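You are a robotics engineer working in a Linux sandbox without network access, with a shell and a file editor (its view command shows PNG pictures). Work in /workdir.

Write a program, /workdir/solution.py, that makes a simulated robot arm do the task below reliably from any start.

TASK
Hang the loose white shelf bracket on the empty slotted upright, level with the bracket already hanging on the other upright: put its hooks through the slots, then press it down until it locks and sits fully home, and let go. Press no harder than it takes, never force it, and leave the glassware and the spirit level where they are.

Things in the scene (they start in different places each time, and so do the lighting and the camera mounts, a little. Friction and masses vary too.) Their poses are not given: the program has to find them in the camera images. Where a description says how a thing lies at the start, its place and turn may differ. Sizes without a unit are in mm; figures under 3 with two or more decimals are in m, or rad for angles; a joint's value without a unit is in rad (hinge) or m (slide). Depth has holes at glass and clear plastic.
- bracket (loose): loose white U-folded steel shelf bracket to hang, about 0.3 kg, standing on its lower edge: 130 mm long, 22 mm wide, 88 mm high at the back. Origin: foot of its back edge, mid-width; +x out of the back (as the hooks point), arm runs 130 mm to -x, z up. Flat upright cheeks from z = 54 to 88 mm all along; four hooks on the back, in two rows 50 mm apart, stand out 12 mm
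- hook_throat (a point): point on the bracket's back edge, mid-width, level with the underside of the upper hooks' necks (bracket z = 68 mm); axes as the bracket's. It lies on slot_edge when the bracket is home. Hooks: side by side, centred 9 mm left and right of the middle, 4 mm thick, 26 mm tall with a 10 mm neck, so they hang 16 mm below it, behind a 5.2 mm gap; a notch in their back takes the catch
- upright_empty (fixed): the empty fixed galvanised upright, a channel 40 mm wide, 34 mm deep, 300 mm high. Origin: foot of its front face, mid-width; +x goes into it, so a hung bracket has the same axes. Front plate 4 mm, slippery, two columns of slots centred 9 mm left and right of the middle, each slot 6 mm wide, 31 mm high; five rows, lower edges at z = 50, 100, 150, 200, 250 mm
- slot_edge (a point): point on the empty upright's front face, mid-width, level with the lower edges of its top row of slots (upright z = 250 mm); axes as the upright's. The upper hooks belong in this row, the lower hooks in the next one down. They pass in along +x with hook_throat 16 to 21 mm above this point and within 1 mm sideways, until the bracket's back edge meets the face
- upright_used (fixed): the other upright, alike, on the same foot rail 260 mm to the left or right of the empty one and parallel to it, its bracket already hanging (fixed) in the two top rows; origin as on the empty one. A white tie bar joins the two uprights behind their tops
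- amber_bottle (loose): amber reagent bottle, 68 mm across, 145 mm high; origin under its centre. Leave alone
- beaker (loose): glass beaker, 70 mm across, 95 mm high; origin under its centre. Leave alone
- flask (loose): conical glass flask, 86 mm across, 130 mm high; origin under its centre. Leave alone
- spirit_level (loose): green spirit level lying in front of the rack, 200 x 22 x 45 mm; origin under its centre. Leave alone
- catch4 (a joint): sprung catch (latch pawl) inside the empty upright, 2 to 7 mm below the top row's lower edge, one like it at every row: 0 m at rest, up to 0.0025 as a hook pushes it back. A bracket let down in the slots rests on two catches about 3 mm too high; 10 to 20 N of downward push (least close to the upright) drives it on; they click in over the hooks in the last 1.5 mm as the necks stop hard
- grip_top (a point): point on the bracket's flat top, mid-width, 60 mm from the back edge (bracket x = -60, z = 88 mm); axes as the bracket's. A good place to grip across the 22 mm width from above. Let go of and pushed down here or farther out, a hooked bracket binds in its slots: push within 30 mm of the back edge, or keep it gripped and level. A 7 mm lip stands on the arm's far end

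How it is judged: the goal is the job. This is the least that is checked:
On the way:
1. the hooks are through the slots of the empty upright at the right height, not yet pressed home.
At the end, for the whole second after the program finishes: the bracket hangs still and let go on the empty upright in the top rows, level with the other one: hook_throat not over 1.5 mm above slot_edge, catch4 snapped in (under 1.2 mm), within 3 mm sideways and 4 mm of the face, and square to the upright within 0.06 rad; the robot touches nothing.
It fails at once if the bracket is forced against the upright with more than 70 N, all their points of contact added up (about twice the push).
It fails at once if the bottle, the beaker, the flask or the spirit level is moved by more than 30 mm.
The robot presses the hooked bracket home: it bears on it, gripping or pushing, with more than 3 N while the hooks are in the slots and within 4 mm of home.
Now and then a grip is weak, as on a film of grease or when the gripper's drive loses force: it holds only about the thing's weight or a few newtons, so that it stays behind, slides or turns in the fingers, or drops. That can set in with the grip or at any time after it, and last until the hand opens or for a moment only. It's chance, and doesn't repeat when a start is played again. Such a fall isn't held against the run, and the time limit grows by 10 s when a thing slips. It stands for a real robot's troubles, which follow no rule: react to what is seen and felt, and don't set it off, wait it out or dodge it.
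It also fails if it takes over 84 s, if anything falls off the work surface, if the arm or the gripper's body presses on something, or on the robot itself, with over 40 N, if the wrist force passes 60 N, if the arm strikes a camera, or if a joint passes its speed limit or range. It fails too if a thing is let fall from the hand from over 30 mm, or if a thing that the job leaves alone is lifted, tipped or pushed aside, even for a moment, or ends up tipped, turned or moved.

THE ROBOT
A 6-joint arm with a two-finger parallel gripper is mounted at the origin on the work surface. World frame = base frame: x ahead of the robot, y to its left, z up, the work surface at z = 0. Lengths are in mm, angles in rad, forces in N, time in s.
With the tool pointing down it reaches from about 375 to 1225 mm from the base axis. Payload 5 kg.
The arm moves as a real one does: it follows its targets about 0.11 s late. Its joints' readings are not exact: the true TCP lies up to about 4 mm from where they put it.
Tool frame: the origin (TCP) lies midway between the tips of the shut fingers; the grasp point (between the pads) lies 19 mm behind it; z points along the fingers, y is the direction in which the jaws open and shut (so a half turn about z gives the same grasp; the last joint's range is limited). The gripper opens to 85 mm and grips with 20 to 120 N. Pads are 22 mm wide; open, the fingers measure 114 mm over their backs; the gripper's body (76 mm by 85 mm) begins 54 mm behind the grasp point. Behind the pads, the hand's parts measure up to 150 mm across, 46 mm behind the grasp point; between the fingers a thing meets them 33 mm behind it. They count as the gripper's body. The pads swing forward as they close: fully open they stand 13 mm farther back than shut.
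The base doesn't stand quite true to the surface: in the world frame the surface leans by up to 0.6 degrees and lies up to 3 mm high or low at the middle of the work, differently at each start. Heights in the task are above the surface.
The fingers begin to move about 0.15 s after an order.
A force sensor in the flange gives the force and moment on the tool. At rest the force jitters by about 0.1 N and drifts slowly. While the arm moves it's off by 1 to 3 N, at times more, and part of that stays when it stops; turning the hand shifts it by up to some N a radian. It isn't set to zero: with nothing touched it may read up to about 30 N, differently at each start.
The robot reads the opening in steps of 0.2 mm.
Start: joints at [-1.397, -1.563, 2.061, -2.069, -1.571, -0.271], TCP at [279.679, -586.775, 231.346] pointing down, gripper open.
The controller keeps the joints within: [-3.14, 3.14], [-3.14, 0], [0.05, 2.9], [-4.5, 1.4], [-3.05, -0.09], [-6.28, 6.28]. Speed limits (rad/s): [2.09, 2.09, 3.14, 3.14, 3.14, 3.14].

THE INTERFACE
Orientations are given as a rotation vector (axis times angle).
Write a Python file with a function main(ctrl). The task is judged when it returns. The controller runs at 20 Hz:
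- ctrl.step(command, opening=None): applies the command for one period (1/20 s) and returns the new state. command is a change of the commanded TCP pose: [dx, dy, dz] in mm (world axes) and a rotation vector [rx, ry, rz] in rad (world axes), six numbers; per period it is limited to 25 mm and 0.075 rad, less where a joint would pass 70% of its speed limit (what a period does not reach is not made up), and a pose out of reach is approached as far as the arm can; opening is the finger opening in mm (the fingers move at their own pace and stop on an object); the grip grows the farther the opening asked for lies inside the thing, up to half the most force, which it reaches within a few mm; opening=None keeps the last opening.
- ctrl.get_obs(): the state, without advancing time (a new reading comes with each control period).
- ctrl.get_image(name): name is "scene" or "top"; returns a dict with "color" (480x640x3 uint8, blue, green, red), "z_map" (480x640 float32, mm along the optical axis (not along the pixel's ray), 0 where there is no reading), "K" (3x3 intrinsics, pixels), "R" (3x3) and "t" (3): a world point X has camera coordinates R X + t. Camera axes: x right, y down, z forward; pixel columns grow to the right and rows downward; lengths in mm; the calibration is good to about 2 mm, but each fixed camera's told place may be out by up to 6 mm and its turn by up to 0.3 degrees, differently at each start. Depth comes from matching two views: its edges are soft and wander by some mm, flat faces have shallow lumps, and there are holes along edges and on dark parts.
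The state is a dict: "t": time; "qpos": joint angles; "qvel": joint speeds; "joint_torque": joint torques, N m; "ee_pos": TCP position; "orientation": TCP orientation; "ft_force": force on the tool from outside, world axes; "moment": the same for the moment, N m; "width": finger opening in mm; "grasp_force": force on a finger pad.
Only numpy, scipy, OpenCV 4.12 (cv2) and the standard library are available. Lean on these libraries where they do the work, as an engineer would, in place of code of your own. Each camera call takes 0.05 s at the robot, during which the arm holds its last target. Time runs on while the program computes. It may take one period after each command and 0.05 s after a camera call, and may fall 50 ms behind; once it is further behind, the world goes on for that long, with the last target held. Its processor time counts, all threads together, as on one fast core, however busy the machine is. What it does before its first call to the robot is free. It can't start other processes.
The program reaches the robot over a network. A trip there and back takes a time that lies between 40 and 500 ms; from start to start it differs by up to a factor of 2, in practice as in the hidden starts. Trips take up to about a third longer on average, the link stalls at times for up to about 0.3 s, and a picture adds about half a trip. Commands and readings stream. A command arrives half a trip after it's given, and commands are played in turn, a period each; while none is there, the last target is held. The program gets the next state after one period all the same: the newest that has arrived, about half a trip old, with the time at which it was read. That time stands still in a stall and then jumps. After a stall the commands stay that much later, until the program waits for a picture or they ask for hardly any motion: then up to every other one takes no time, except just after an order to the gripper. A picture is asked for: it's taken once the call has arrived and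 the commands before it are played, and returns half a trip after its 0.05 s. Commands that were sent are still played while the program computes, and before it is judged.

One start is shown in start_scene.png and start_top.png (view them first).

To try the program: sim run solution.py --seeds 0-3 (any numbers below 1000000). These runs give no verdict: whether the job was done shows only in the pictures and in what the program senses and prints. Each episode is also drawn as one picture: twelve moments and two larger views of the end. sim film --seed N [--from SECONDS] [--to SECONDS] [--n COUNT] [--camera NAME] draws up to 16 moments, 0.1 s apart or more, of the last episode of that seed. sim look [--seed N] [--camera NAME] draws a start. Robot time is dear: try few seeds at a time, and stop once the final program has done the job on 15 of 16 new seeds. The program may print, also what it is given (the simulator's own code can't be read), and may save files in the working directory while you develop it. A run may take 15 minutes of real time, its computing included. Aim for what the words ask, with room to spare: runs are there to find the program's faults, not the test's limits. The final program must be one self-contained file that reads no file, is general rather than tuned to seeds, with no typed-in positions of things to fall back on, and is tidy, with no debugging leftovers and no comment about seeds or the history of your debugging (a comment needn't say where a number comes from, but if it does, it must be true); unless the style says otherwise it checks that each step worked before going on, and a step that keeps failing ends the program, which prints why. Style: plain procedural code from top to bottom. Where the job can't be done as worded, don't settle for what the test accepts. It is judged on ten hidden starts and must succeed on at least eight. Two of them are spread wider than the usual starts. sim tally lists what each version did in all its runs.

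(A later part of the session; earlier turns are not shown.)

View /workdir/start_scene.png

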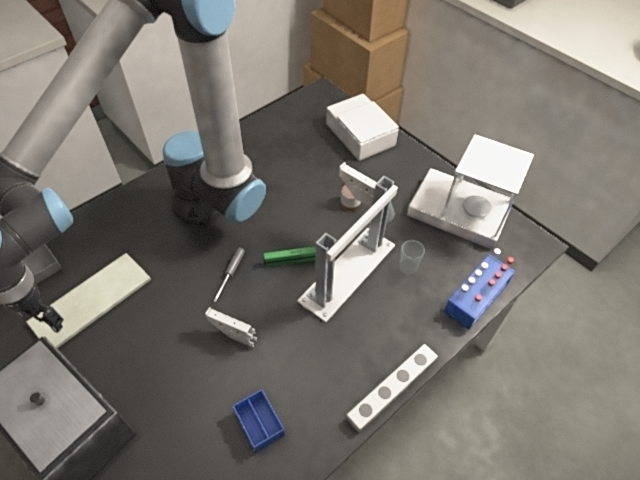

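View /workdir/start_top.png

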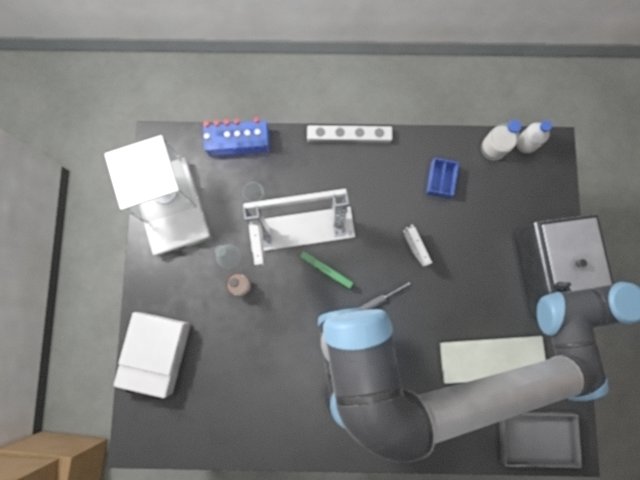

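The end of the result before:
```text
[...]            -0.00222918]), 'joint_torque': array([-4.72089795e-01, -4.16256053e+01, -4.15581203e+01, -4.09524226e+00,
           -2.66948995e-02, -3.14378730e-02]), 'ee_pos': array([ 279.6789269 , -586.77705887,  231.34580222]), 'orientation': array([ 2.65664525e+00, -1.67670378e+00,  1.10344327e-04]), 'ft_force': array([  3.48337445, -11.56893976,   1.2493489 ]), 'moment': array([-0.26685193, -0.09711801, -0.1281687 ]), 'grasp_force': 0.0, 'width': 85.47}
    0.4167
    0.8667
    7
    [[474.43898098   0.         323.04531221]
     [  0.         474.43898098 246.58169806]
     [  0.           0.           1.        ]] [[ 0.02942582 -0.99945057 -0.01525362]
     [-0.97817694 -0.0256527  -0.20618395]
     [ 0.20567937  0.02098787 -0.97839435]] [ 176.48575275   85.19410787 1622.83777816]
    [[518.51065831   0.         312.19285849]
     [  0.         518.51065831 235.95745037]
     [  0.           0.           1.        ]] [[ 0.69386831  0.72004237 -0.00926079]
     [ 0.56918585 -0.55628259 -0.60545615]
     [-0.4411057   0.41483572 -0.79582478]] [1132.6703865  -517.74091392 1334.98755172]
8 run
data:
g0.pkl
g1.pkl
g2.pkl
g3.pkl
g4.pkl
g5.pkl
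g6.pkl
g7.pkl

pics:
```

```bash
cd /workdir; mv data/g1.pkl data/t; mv data/g3.pkl data/g1.pkl; mv data/t data/g3.pkl
cat > v.py <<'E'
import numpy as np,pickle,cv2
def cloud(im,z=None):
    z=im['z_map'] if z is None else z
    v,u=np.mgrid[:480,:640]
    K=im['K']; P=np.stack([(u-K[0,2])/K[0,0]*z,(v-K[1,2])/K[1,1]*z,z],-1)
    return (P-im['t'])@im['R']
def load(k): return pickle.load(open('data/g%d.pkl'%k,'rb'))
if __name__=='__main__':
  for n,(x0,y0,w,h) in (('top',(170,130,320,200)),('scene',(150,130,320,260))):
    T=[cv2.resize(load(k)[n][0]['color'][y0:y0+h,x0:x0+w],None,fx=1.5,fy=1.5,interpolation=cv2.INTER_CUBIC) for k in range(8)]
    T.append(T[0]*0)
    cv2.imwrite('pics/all_%s.png'%n,np.vstack([np.hstack(T[i:i+3]) for i in (0,3,6)]))
  d=load(0);rows=[]
  for n,(x0,y0,w,h) in (('top',(225,170,220,120)),('scene',(190,150,220,210))):
    im=d[n][0]; H=cloud(im)[...,2]
    c=cv2.applyColorMap(np.clip((H+20)/340*255,0,255).astype(np.uint8),cv2.COLORMAP_TURBO); c[im['z_map']==0]=0
    rows.append(np.hstack([cv2.resize(a[y0:y0+h,x0:x0+w],None,fx=4,fy=4,interpolation=cv2.INTER_NEAREST) for a in (im['color'],c)]))
    print(np.median(np.abs(d[n][0]['z_map']-d[n][1]['z_map'])[y0:y0+h,x0:x0+w]), np.std(d[n][0]['color'].astype(float)-d[n][1]['color']))
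  cv2.imwrite('pics/z.png',np.vstack(rows))
E
python3 v.py
```

View /workdir/pics/all_top.png

View /workdir/pics/all_scene.png

View /workdir/pics/z.png

```text
3.9780273 2.08621620024118
3.9103394 2.1840639364592005
```

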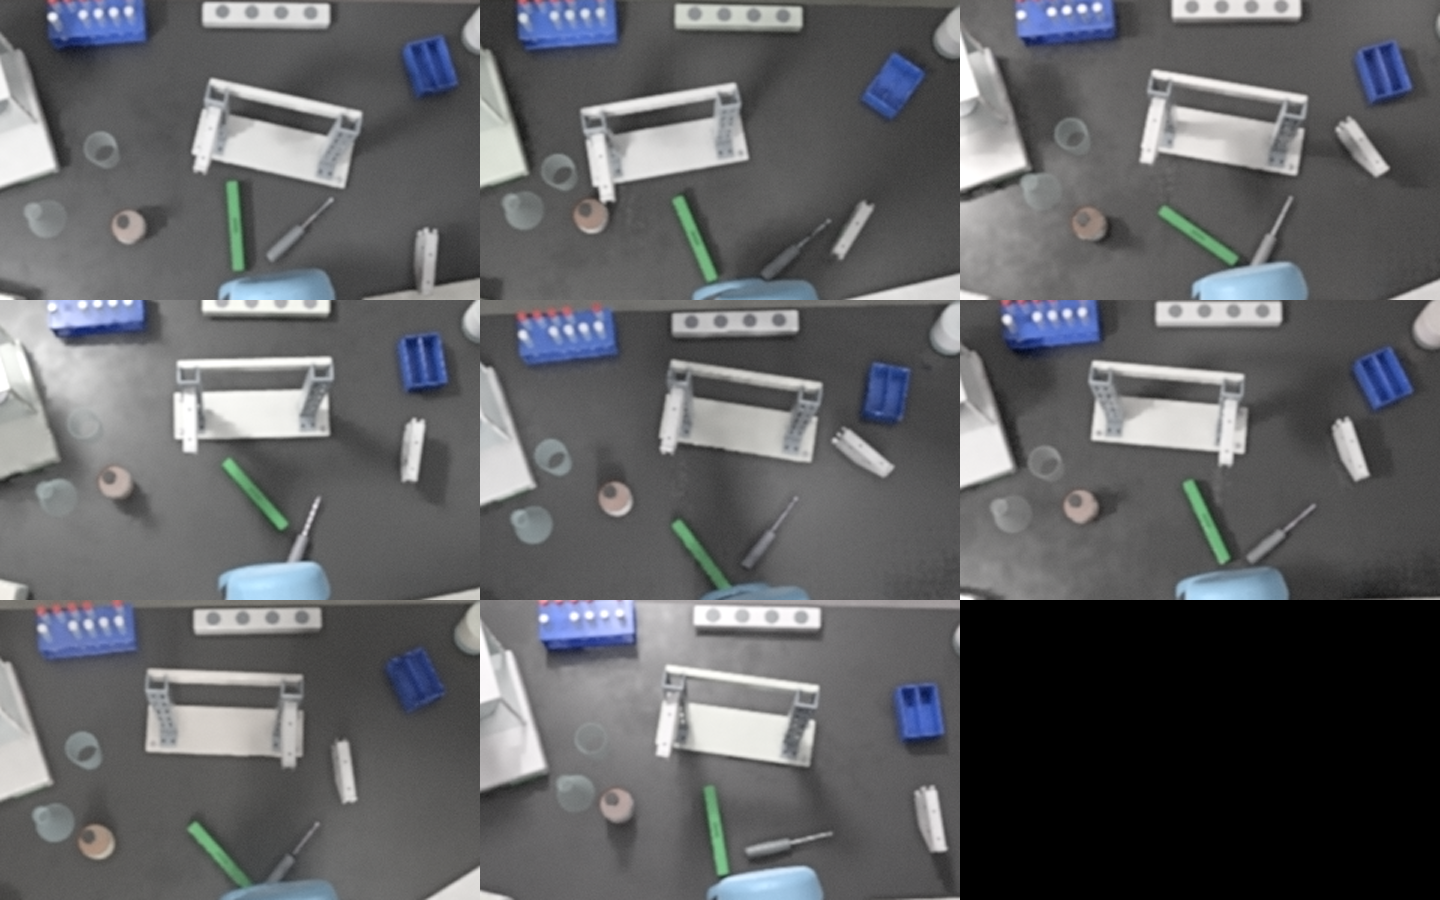

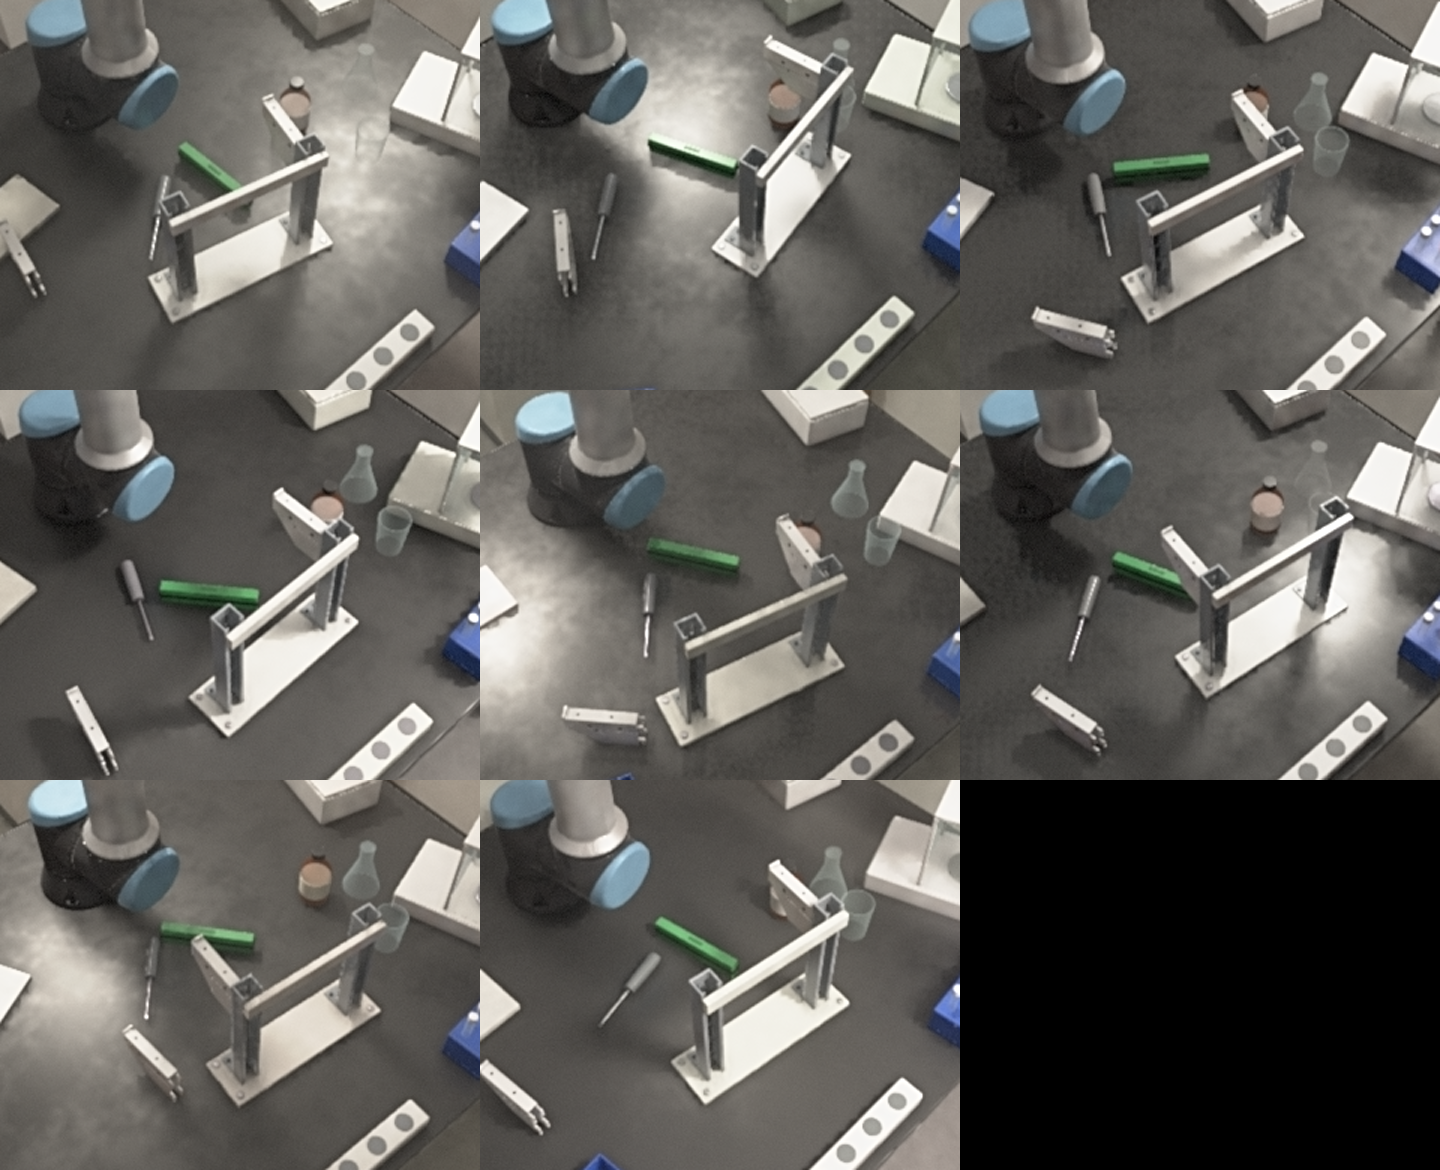

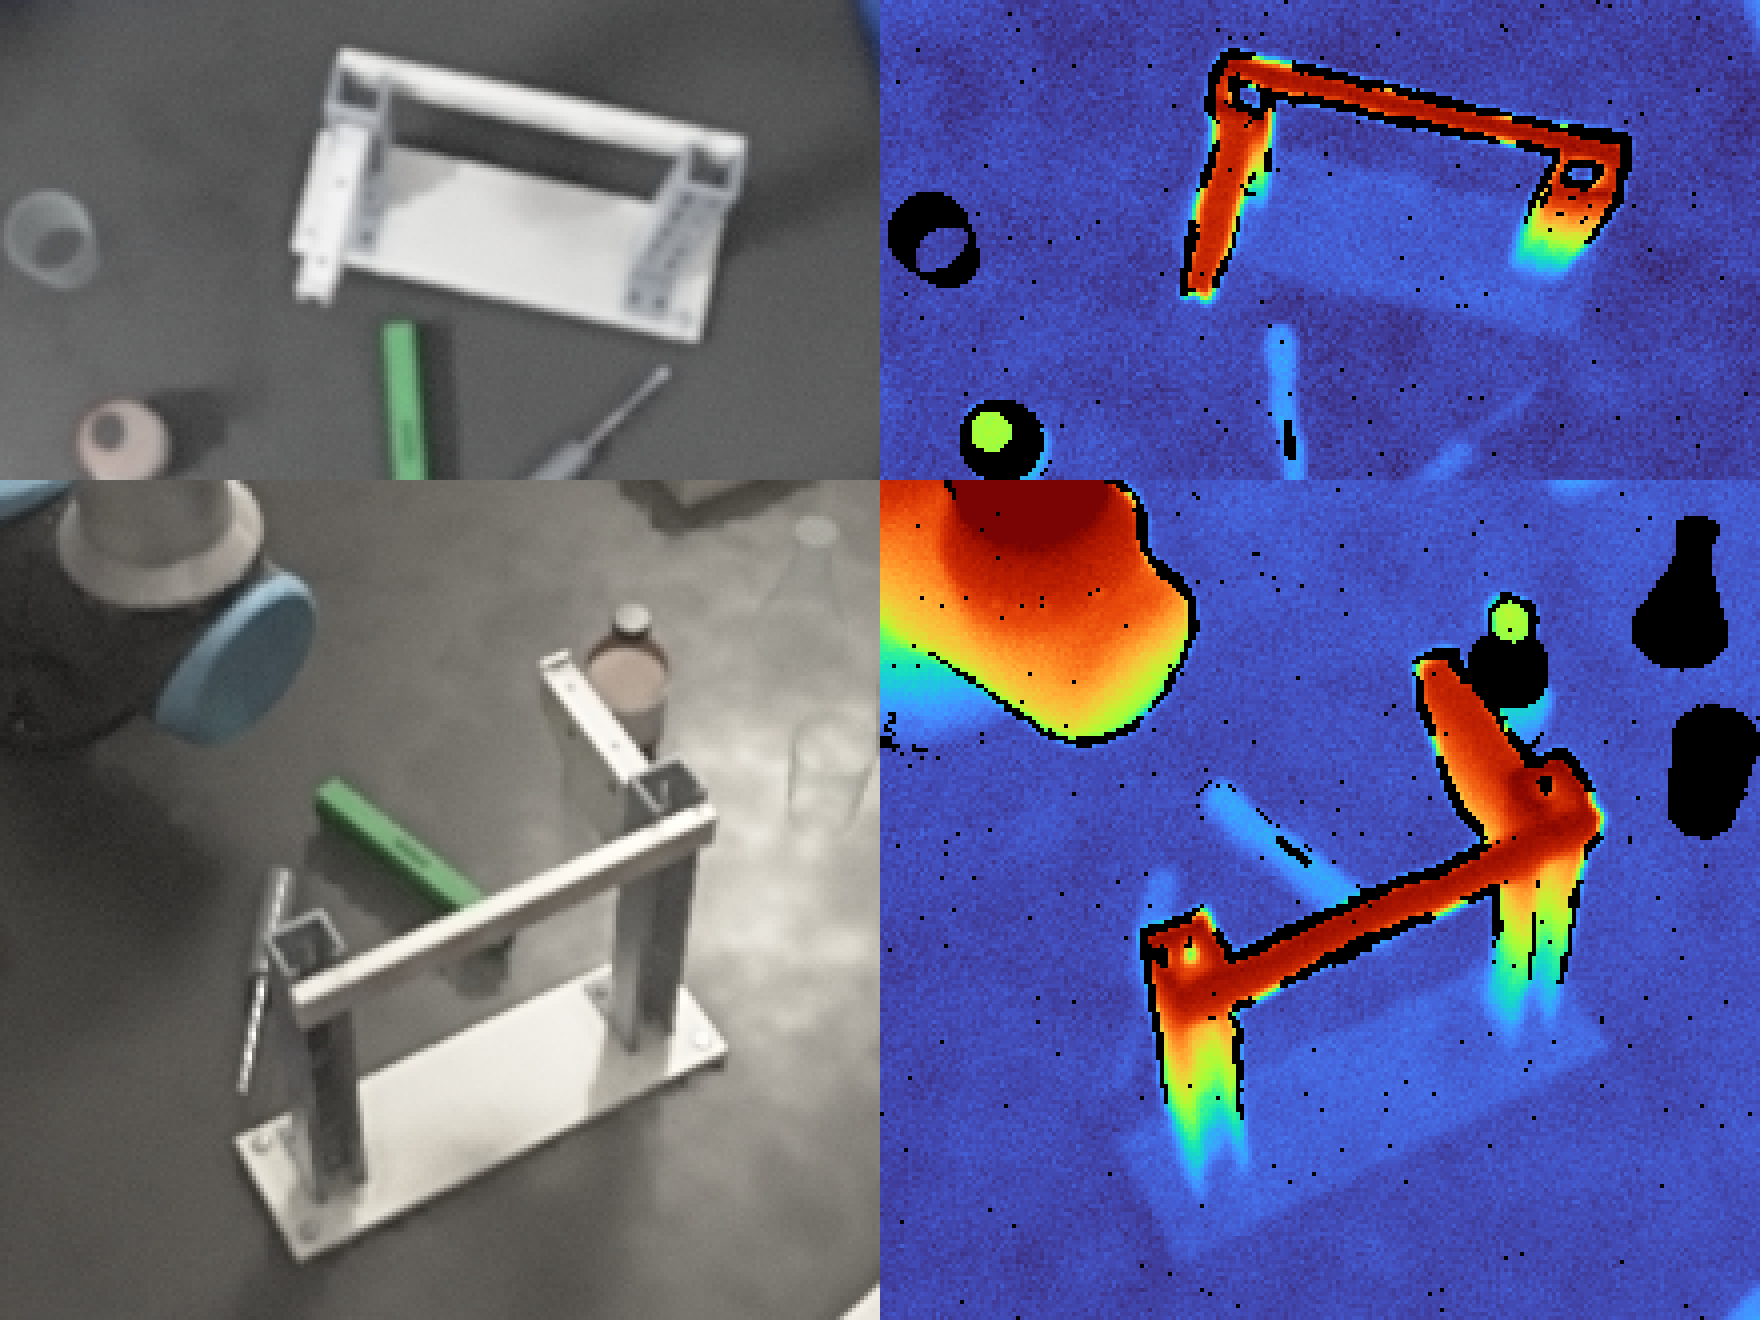

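```bash
cd /workdir; sim look --seed 2 --camera foo; sim look --seed 2; cat > v2.py <<'E'
from v import *
rows=[]
for n,pts in (('scene',{2:(226,352),4:(232,356),5:(223,352),1:(207,298),3:(210,358),6:(252,318)}),('top',{2:(438,228),4:(425,232),5:(430,228),1:(418,282),3:(445,230),6:(400,243)})):
  r=[];r2=[]
  for k,(u,v) in pts.items():
    d=load(k)[n]
    c=np.mean([i['color'] for i in d],0).astype(np.uint8)
    Z=np.array([i['z_map'] for i in d]); z=Z.sum(0)/np.maximum((Z>0).sum(0),1)
    H=cloud(d[0],z)[...,2]
    h=cv2.applyColorMap(np.clip((H+20)/130*255,0,255).astype(np.uint8),cv2.COLORMAP_TURBO); h[z==0]=0
    r.append(cv2.resize(c[v-35:v+35,u-35:u+35],None,fx=4.5,fy=4.5,interpolation=cv2.INTER_CUBIC))
    r2.append(cv2.resize(h[v-35:v+35,u-35:u+35],None,fx=4.5,fy=4.5,interpolation=cv2.INTER_NEAREST))
  rows+= [np.hstack(r),np.hstack(r2)]
cv2.imwrite('pics/z.png',np.vstack(rows))
E
python3 v2.py; ls pics
```

View /workdir/pics/z.png

```text
picture: /workdir/pics/look_2.png
all_scene.png
all_top.png
look_2.png
z.png
refused: cameras: scene, top
```

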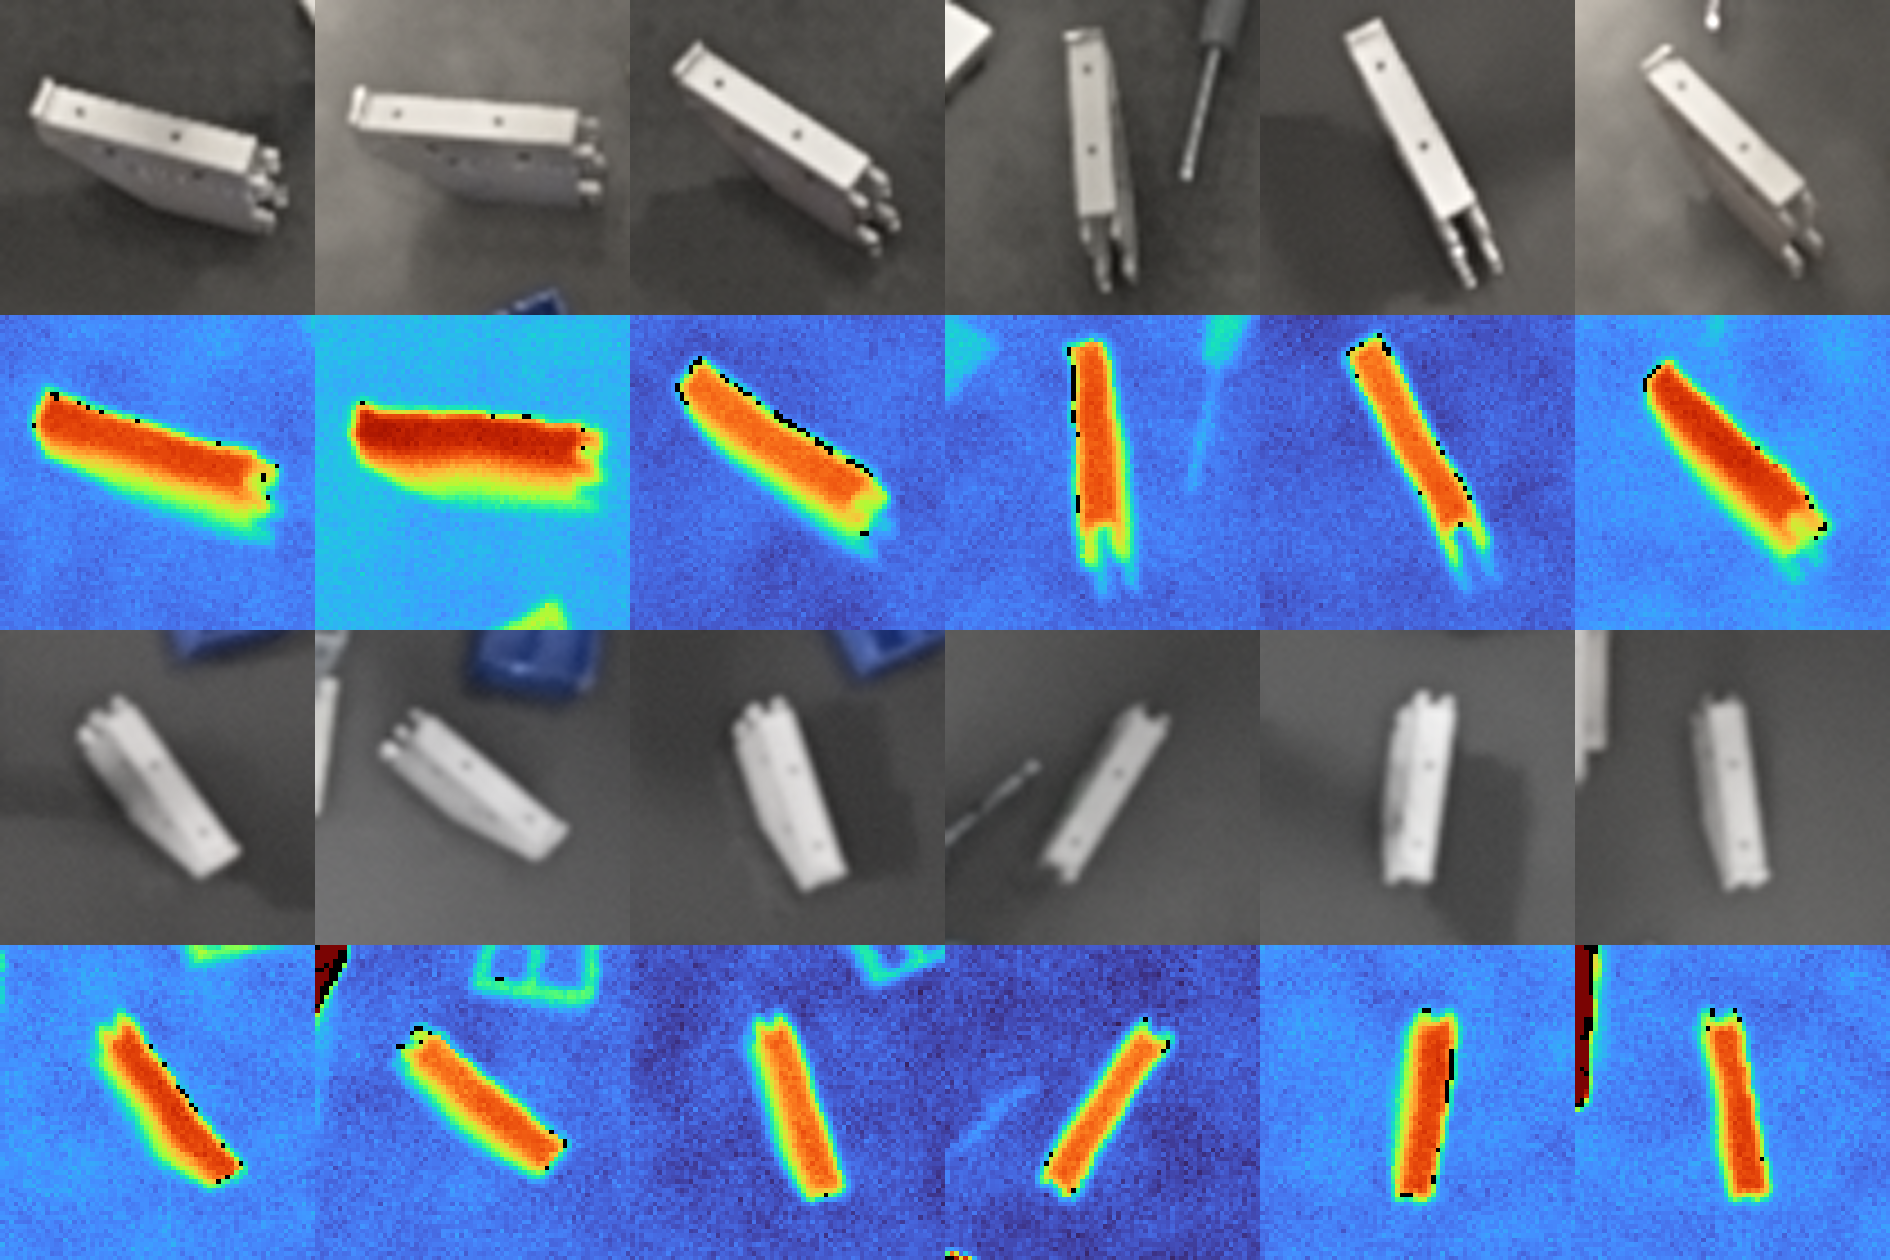

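```bash
cd /workdir; cat > p.py <<'E'
from v import *
from scipy import ndimage as ndi
np.set_printoptions(precision=2,suppress=True,linewidth=200)
def view(ims):
    Z=np.array([i['z_map'] for i in ims]); n=(Z>0).sum(0); z=Z.sum(0)/np.maximum(n,1)
    im=ims[0]; P=cloud(im,z); C=-im['R'].T@im['t']
    ok=z>0
    Q=P[::4,::4][ok[::4,::4]]
    Q=Q[(abs(Q[:,2])<40)&(Q[:,0]>150)&(Q[:,0]<850)&(abs(Q[:,1])<550)]
    A=np.c_[Q[:,0]-550,Q[:,1],np.ones(len(Q))]; c=np.array([0,0,np.median(Q[:,2])])
    for tol in (15,8,5,5):
        k=abs(A@c-Q[:,2])<tol; c=np.linalg.lstsq(A[k],Q[k,2],rcond=None)[0]
    s=C[2]/(C[2]-c[2])
    P=C+(P-C)*s
    P[...,2]-=c[0]*(P[...,0]-550)+c[1]*P[...,1]
    P[~ok]=np.nan
    return P,c,np.mean([i['color'] for i in ims],0)
def rect(xy):
    (cx,cy),(w,h),a=cv2.minAreaRect(xy.astype(np.float32))
    m=xy.mean(0); e=np.linalg.eigh(np.cov(xy.T))[1][:,1]
    if e[0]<0:e=-e
    return np.array([cx,cy,max(w,h),min(w,h),*m,np.degrees(np.arctan2(e[1],e[0]))])
if __name__=='__main__':
  rows=[]
  for k in range(8):
    d=load(k);row=[]
    for n in ('top','scene'):
        P,c,col=view(d[n]); print(k,n,'plane',c*[57.3,57.3,1])
        H=P[...,2]
        L,m=ndi.label((H>78)&(H<105))
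        for i,s in enumerate(ndi.find_objects(L)):
            q=P[s][L[s]==i+1]
            if len(q)>100:
                r=rect(q[:,:2])
                if 100<r[2]<160 and r[3]<45: print('   br',r,np.median(q[:,2]))
        L,m=ndi.label((H>270)&(H<330)&(P[...,0]>350))
        for i,s in enumerate(ndi.find_objects(L)):
            q=P[s][L[s]==i+1]
            if len(q)>300:
                r=rect(q[:,:2])
                if 270<r[2]<360:
                    t=q[q[:,2]>298]
                    print('   rack',r,np.percentile(q[:,2],[10,25,50,75,90]))
                    img=np.zeros((300,400,3),np.uint8)
                    q=P[(H>200)&(np.linalg.norm(P[...,:2]-r[:2],axis=-1)<220)]
                    q=q[np.argsort(q[:,2])]
                    cc=cv2.applyColorMap(np.clip((q[:,2]-260)/60*255,0,255).astype(np.uint8)[:,None],cv2.COLORMAP_TURBO)[:,0]
                    if n=='top': r0=r
                    for p,c_ in zip(q,cc): cv2.circle(img,(int(200-(p[1]-r0[1])),int(150-(p[0]-r0[0]))),1,c_.tolist(),-1)
                    row.append(img)
    rows.append(np.hstack(row))
  cv2.imwrite('pics/z.png',np.vstack([np.hstack(rows[i:i+2]) for i in range(0,8,2)]))
E
python3 p.py
```

View /workdir/pics/z.png

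```text
0 top plane [-0.19  0.27  3.28]
   br [ 305.56 -334.33  125.92   23.25  304.34 -332.97   -7.3 ] 86.85817125792909
   rack [540.57   0.2  301.32 176.88 579.16  29.56 -87.2 ] [275.5  280.95 286.06 295.98 299.4 ]
0 scene plane [-0.1   0.53  7.38]
   br [ 36.87 -47.31 128.67  20.93  33.73 -50.28  29.34] 91.01294280802514
   br [ 290.05 -327.84  131.33   19.05  294.98 -329.22   -7.75] 88.82477911570835
   rack [570.45  27.45 345.48 176.93 580.24  28.52 -89.79] [276.52 282.49 291.81 298.57 301.45]
1 top plane [-0.47  0.23 -8.14]
   br [ 381.06 -217.4   124.5    19.08  380.25 -216.03  -33.84] 86.01417107671502
   rack [538.58 177.28 298.37 173.42 561.47 221.24 -61.25] [275.12 279.72 285.37 295.02 298.27]
1 scene plane [-0.41  0.08 -3.13]
   br [ 47.98 -54.12 144.19  26.17  50.24 -55.3   26.57] 91.03416906624454
   br [ 384.86 -220.75  129.03   19.74  392.66 -224.36  -32.87] 86.24892915685419
   rack [579.98 203.46 334.2  166.07 581.45 203.19 -69.03] [275.36 280.2  290.42 296.78 299.66]
2 top plane [0.07 0.45 4.61]
   br [ 547.33 -259.33  127.23   22.    545.78 -259.79   34.92] 86.29642263004217
   rack [555.98  52.02 304.18 182.88 592.75 101.36 -80.62] [275.46 281.3  286.16 296.01 298.99]
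2 scene plane [-0.07  0.61  3.52]
   br [ 38.95 -45.68 127.65  19.85  33.77 -50.35  28.59] 89.88434710901211
   br [ 539.28 -254.44  128.97   24.1   542.33 -255.3    30.89] 87.04688682282628
   rack [553.24  65.25 326.59 184.45 589.65  80.93 -88.02] [276.47 282.22 291.52 298.48 301.33]
3 top plane [ 0.42 -0.09  1.73]
   br [ 529.1  -322.    126.19   21.55  529.41 -320.5    -9.02] 86.16687524725214
   rack [647.91  44.36 299.96  51.79 653.49  28.13  89.08] [277.36 285.72 292.71 297.32 299.91]
3 scene plane [ 0.65  0.09 -4.5 ]
   br [ 33.99 -57.05 132.11  26.15  39.25 -57.52  28.1 ] 89.45370853409541
   br [ 528.39 -312.57  126.26   17.13  532.12 -313.22   -8.77] 85.48651835624754
   rack [626.04  69.96 336.61 170.3  630.77  70.49 -76.73] [275.3  280.38 290.06 296.42 299.14]
4 top plane [-0.4  -0.06 -2.62]
   br [ 553.33 -262.95  121.11   22.92  550.97 -263.55   45.39] 83.83279479716549
   rack [605.72  21.02 297.72 178.03 648.79  63.21 -80.51] [274.63 278.73 286.44 295.87 298.92]
4 scene plane [-0.56 -0.17 10.18]
   br [ 17.17 -53.13 129.11  25.95  25.01 -53.07  29.03] 91.31031313379032
   br [ 550.54 -263.1   130.29   26.02  552.38 -263.63   47.72] 86.66568049274733
   rack [635.72  41.52 340.68 171.67 643.67  49.35 -88.82] [276.3  282.34 291.2  298.51 301.24]
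5 top plane [-0.05  0.45 -5.16]
   br [ 545.17 -279.31  123.25   23.34  543.24 -279.24   14.92] 85.83244693937175
   rack [642.64 133.71 300.93  59.24 655.02 149.6   87.62] [276.68 284.73 292.42 296.84 298.91]
5 scene plane [-0.14  0.36 -2.89]
   br [-942.81  385.91  153.32   38.86 -948.93  389.06   88.35] 91.13096532015996
   br [ 38.55 -58.47 129.75  24.3   43.06 -59.09  29.46] 89.87912847539147
   br [ 545.7  -285.49  129.89   22.77  551.09 -285.64   14.16] 84.97555122858617
   rack [588.66 147.58 317.86 182.09 628.53 104.7   74.46] [276.12 280.78 291.34 298.   300.91]
6 top plane [-0.3  -0.02  1.49]
   br [ 517.69 -167.31  122.36   18.31  512.95 -166.83    5.94] 85.34063320525192
   rack [658.43 100.2  302.67  51.25 662.61 114.72  89.33] [276.22 285.05 293.81 298.81 301.19]
6 scene plane [-0.37  0.18  4.16]
   br [ 40.96 -55.01 106.77  16.5   36.9  -58.3   32.53] 91.93901953054367
   br [ 511.77 -163.71  131.14   24.12  519.   -164.94    5.46] 87.89636507205887
   rack [628.85  88.8  341.86 182.2  632.62  74.46  75.38] [276.26 280.57 292.63 298.95 301.96]
7 top plane [0.45 0.42 2.91]
   br [ 412.47 -374.16  125.81   24.33  412.23 -371.9     9.05] 87.12580982389288
   rack [578.55  65.8  302.96 178.61 619.08  97.66 -80.59] [275.61 279.46 285.77 296.26 299.18]
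7 scene plane [0.03 0.57 3.02]
   br [ 36.01 -43.92 124.74  20.25  35.47 -47.48  31.82] 90.59207505612164
   br [ 401.34 -366.35  130.7    19.85  405.01 -367.6     5.67] 85.3963018552898
   rack [565.68  71.91 302.86 184.31 622.35  90.19 -86.96] [276.49 281.67 291.85 298.56 301.54]
```

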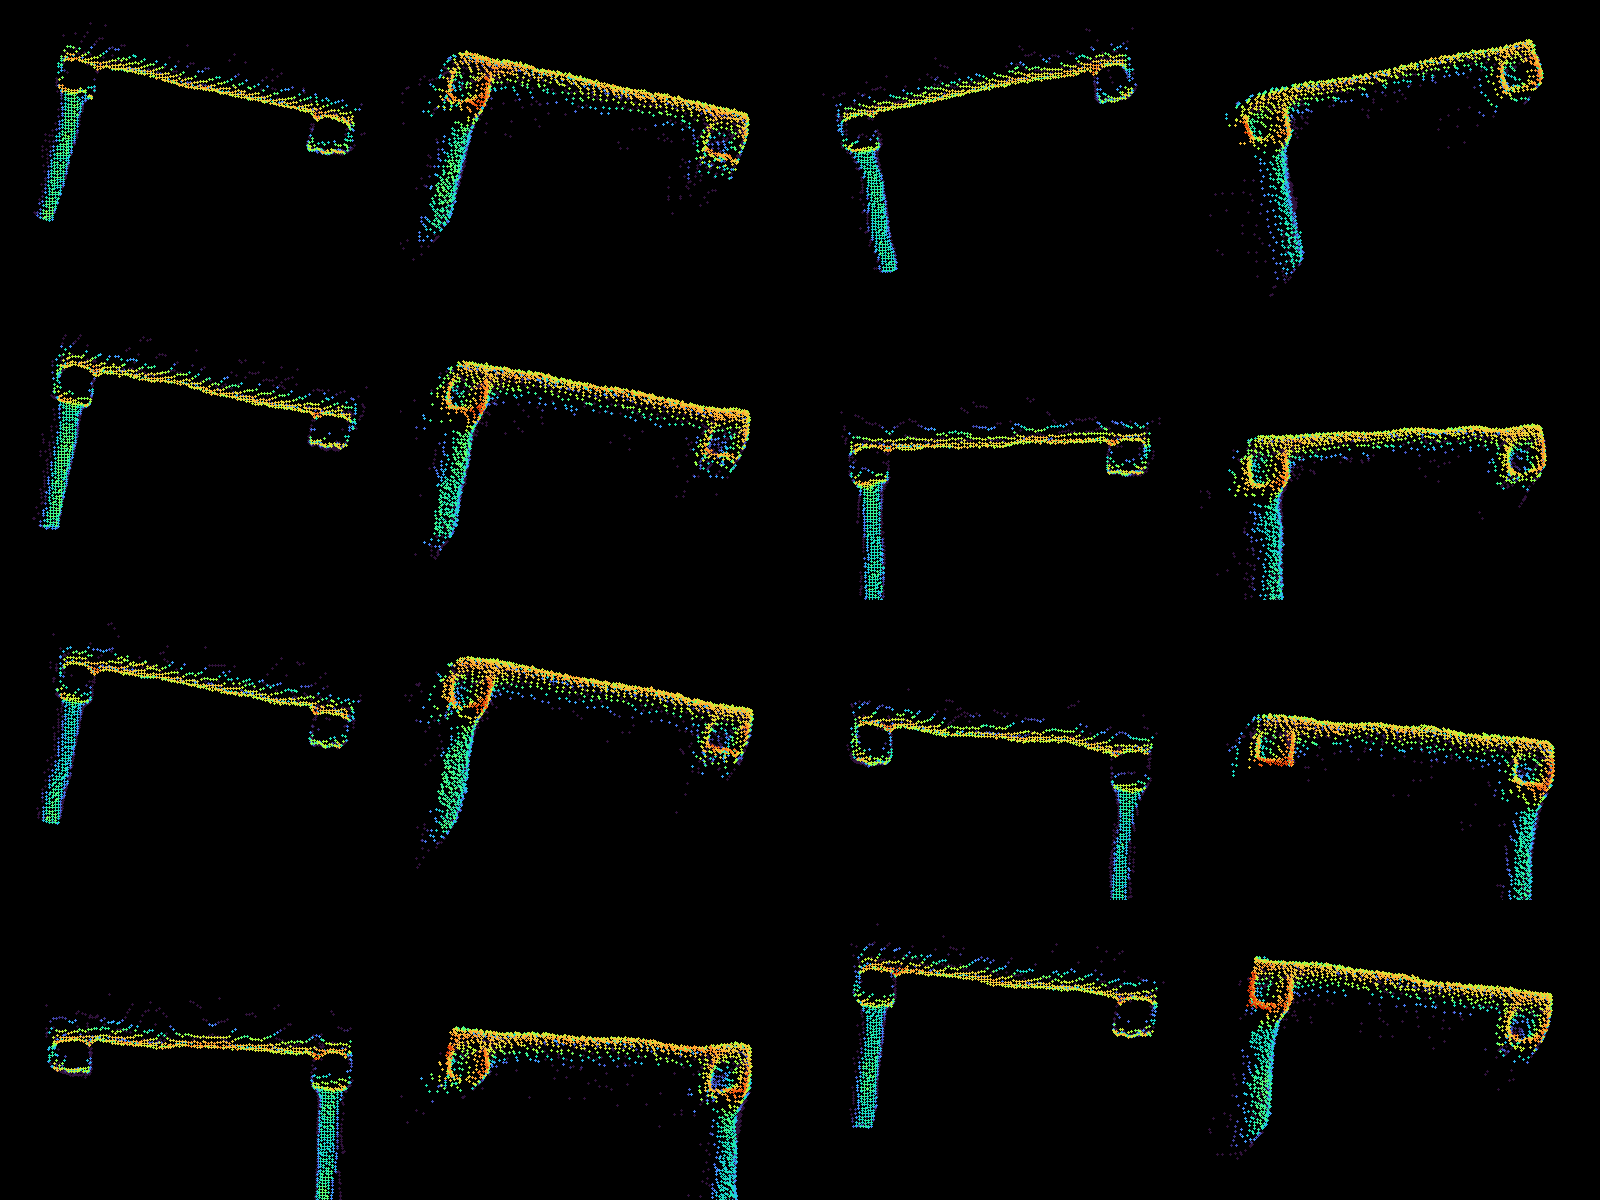

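```bash
cd /workdir; cat > p2.py <<'E'
from p import *
from scipy.optimize import least_squares
def sd(q,boxes):
    b=np.array(boxes,float); c=(b[:,0::2]+b[:,1::2])/2; h=(b[:,1::2]-b[:,0::2])/2
    d=abs(q[:,None]-c)-h
    return (np.linalg.norm(np.maximum(d,0),axis=2)+np.minimum(d.max(2),0)).min(1)
def loc(q,p):
    c,s=np.cos(p[2]),np.sin(p[2]); return (q-[p[0],p[1],0])@np.array([[c,-s,0],[s,c,0],[0,0,1]])
def rackb(s): return [(0,34,-150,-110,10,310),(0,34,110,150,10,310),(34,46,-150,150,285,305),(-130,0,s*130-11,s*130+11,230,281)]
BR=[(-130,0,-11,11,54,88),(-100,0,-11,11,25,60),(-70,0,-11,11,0,30),(0,12,-11,11,2,78)]
A={'top':[],'scene':[]};B={'top':[],'scene':[]}
for k in range(8):
    d=load(k)
    for n in ('top','scene'):
        P,c,col=view(d[n]);H=P[...,2]
        L,m=ndi.label((H>270)&(H<330)&(P[...,0]>350))
        for i,s in enumerate(ndi.find_objects(L)):
            q=P[s][L[s]==i+1]
            if len(q)>300 and 270<rect(q[:,:2])[2]<360:
                r=rect(q[q[:,2]>292,:2]); a=np.radians(r[6]%180-90)
                p=np.array([r[4]-30*np.cos(a),r[5]-30*np.sin(a),a])
                near=(np.linalg.norm(P[...,:2]-p[:2],axis=-1)<220)
                q=P[near&(H>170)&(H<330)]
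                l=loc(q,p); side=np.sign(np.median(l[l[:,0]<-40,1]))
                f=least_squares(lambda p:sd(loc(q,p),rackb(side)),p,loss='cauchy',f_scale=3,x_scale=[1,1,.01])
                print(k,n,'rack',f.x*[1,1,57.3],side,np.median(abs(f.fun)))
                A[n].append(np.c_[loc(P[near],f.x)*[1,side,1],col[near]])
        L,m=ndi.label((H>78)&(H<105)&(P[...,0]>150))
        for i,s in enumerate(ndi.find_objects(L)):
            q=P[s][L[s]==i+1]
            if len(q)>100:
                r=rect(q[:,:2])
                if 100<r[2]<160 and r[3]<45:
                    near=(np.linalg.norm(P[...,:2]-r[:2],axis=-1)<90)
                    q=P[near&(H>15)]; fs=[]
                    for a in np.radians([r[6],r[6]+180]):
                        p=[r[0]+65*np.cos(a),r[1]+65*np.sin(a),a]
                        fs.append(least_squares(lambda p:sd(loc(q,p),BR),p,loss='cauchy',f_scale=3,x_scale=[1,1,.01]))
                    print(k,n,'     br',fs[0].x*[1,1,57.3],fs[0].cost,fs[1].cost)
                    B[n].append(np.c_[loc(P[near],fs[0].x),col[near]])
def plot(q,i,j,o,s,size):
    img=np.zeros(size+(3,),np.uint8)
    for t in range(-400,400,20):
        cv2.line(img,(int(o[0]+t*s),0),(int(o[0]+t*s),2000),(0,70 if t%100 else 160,0)); cv2.line(img,(0,int(o[1]-t*s)),(2000,int(o[1]-t*s)),(0,70 if t%100 else 160,0))
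    u=(o[0]+q[:,i]*s).astype(int);v=(o[1]-q[:,j]*s).astype(int);k=(u>=0)&(u<size[1])&(v>=0)&(v<size[0])
    img[v[k],u[k]]=q[k,3:];return img
rows=[]
for n in A:
    q=np.vstack(A[n]); b=np.vstack(B[n])
    print(n,'rail',np.median(q[(abs(q[:,0])<20)&(abs(q[:,1])<80)&(q[:,2]<40),2]),'hung',np.median(q[(abs(q[:,0]+60)<40)&(abs(q[:,1]-130)<5)&(q[:,2]>260),2]),'loose',np.median(b[(abs(b[:,0]+60)<40)&(abs(b[:,1])<5)&(b[:,2]>70),2]))
    rows.append(np.hstack([plot(q,0,2,(300,660),2,(700,450)),plot(q[q[:,2]>5],1,0,(350,300),2,(700,700)),np.vstack([plot(b,0,2,(480,330),3,(350,600)),plot(b[b[:,2]>15],0,1,(480,175),3,(350,600))])]))
cv2.imwrite('pics/z.png',np.vstack(rows))
E
python3 p2.py
```

View /workdir/pics/z.png

```text
0 top rack [568.72  -0.57 -13.01] 1.0 2.101108526849636
0 top      br [ 361.06 -342.06   -6.21] 11753.440138794404 10665.34435487019
0 scene rack [561.51   7.67 -12.44] 1.0 2.4714777753021977
0 scene      br [ 342.7 -333.9   -6.8] 9108.272255262626 8993.271700825846
1 top rack [565.97 186.76  11.04] 1.0 2.0733523235366818
1 top      br [ 437.33 -258.37  -34.17] 1508.6789974029348 1687.321659012988
1 scene rack [572.68 180.93  10.79] 1.0 2.443333488649074
1 scene      br [ 432.97 -252.64  -32.08] 1766.7155427292912 2262.9706082097405
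2 top rack [582.57  52.87 -10.35] 1.0 2.271706842087431
2 top      br [ 605.21 -225.51   32.16] 2222.929168372131 2485.5626104054686
2 scene rack [572.76  58.73 -10.45] 1.0 2.3125116489870123
2 scene      br [ 590.49 -222.21   30.85] 2814.578991770024 3863.2665043095344
3 top rack [620.57  44.88   2.05] 1.0 2.077802784204044
3 top      br [ 596.12 -332.23   -8.12] 1572.636829462862 1753.878248050646
3 scene rack [618.71  47.69   2.26] 1.0 2.470674039023203
3 scene      br [ 587.2  -320.27   -9.25] 1750.7891248445944 2047.5933260267193
4 top rack [634.64  20.59 -10.74] 1.0 2.4001688248980972
4 top      br [ 593.25 -224.71   44.83] 2494.2893175862027 2597.4323129102545
4 scene rack [626.96  25.55 -10.72] 1.0 2.3430006473987066
4 scene      br [ 591.69 -215.74   47.47] 3748.629137568182 4697.353289477011
5 top rack [620.58 134.2   -4.8 ] -1.0 2.6325227585466138
5 top      br [ 609.94 -266.01   13.79] 2028.1524769512073 2325.7737654121047
5 scene rack [618.17 134.4   -5.83] -1.0 2.526843131446647
5 scene      br [ 606.23 -268.03   14.81] 2432.295106025769 3047.669199000353
6 top rack [628.35  98.51  -3.46] -1.0 2.277212602781379
6 top      br [ 582.53 -164.35    5.51] 1469.9492809900025 1658.5597260657098
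6 scene rack [622.2  102.24  -3.48] -1.0 2.410636707956712
6 scene      br [ 574.16 -157.94    4.9 ] 2855.402404291391 3552.474408419923
7 top rack [611.05  61.64  -6.72] 1.0 2.131273994567721
7 top      br [ 478.51 -363.85    9.23] 2526.8620378987885 2884.5580295848695
7 scene rack [604.93  68.44  -7.4 ] 1.0 2.3998973599574462
7 scene      br [ 461.12 -359.8     5.  ] 2164.9622218762756 2802.3433375128266
top rail 11.855110980003426 hung 280.49846849517724 loose 87.2307932236823
scene rail 12.107288560227415 hung 281.4329771137529 loose 87.4173098021354
```

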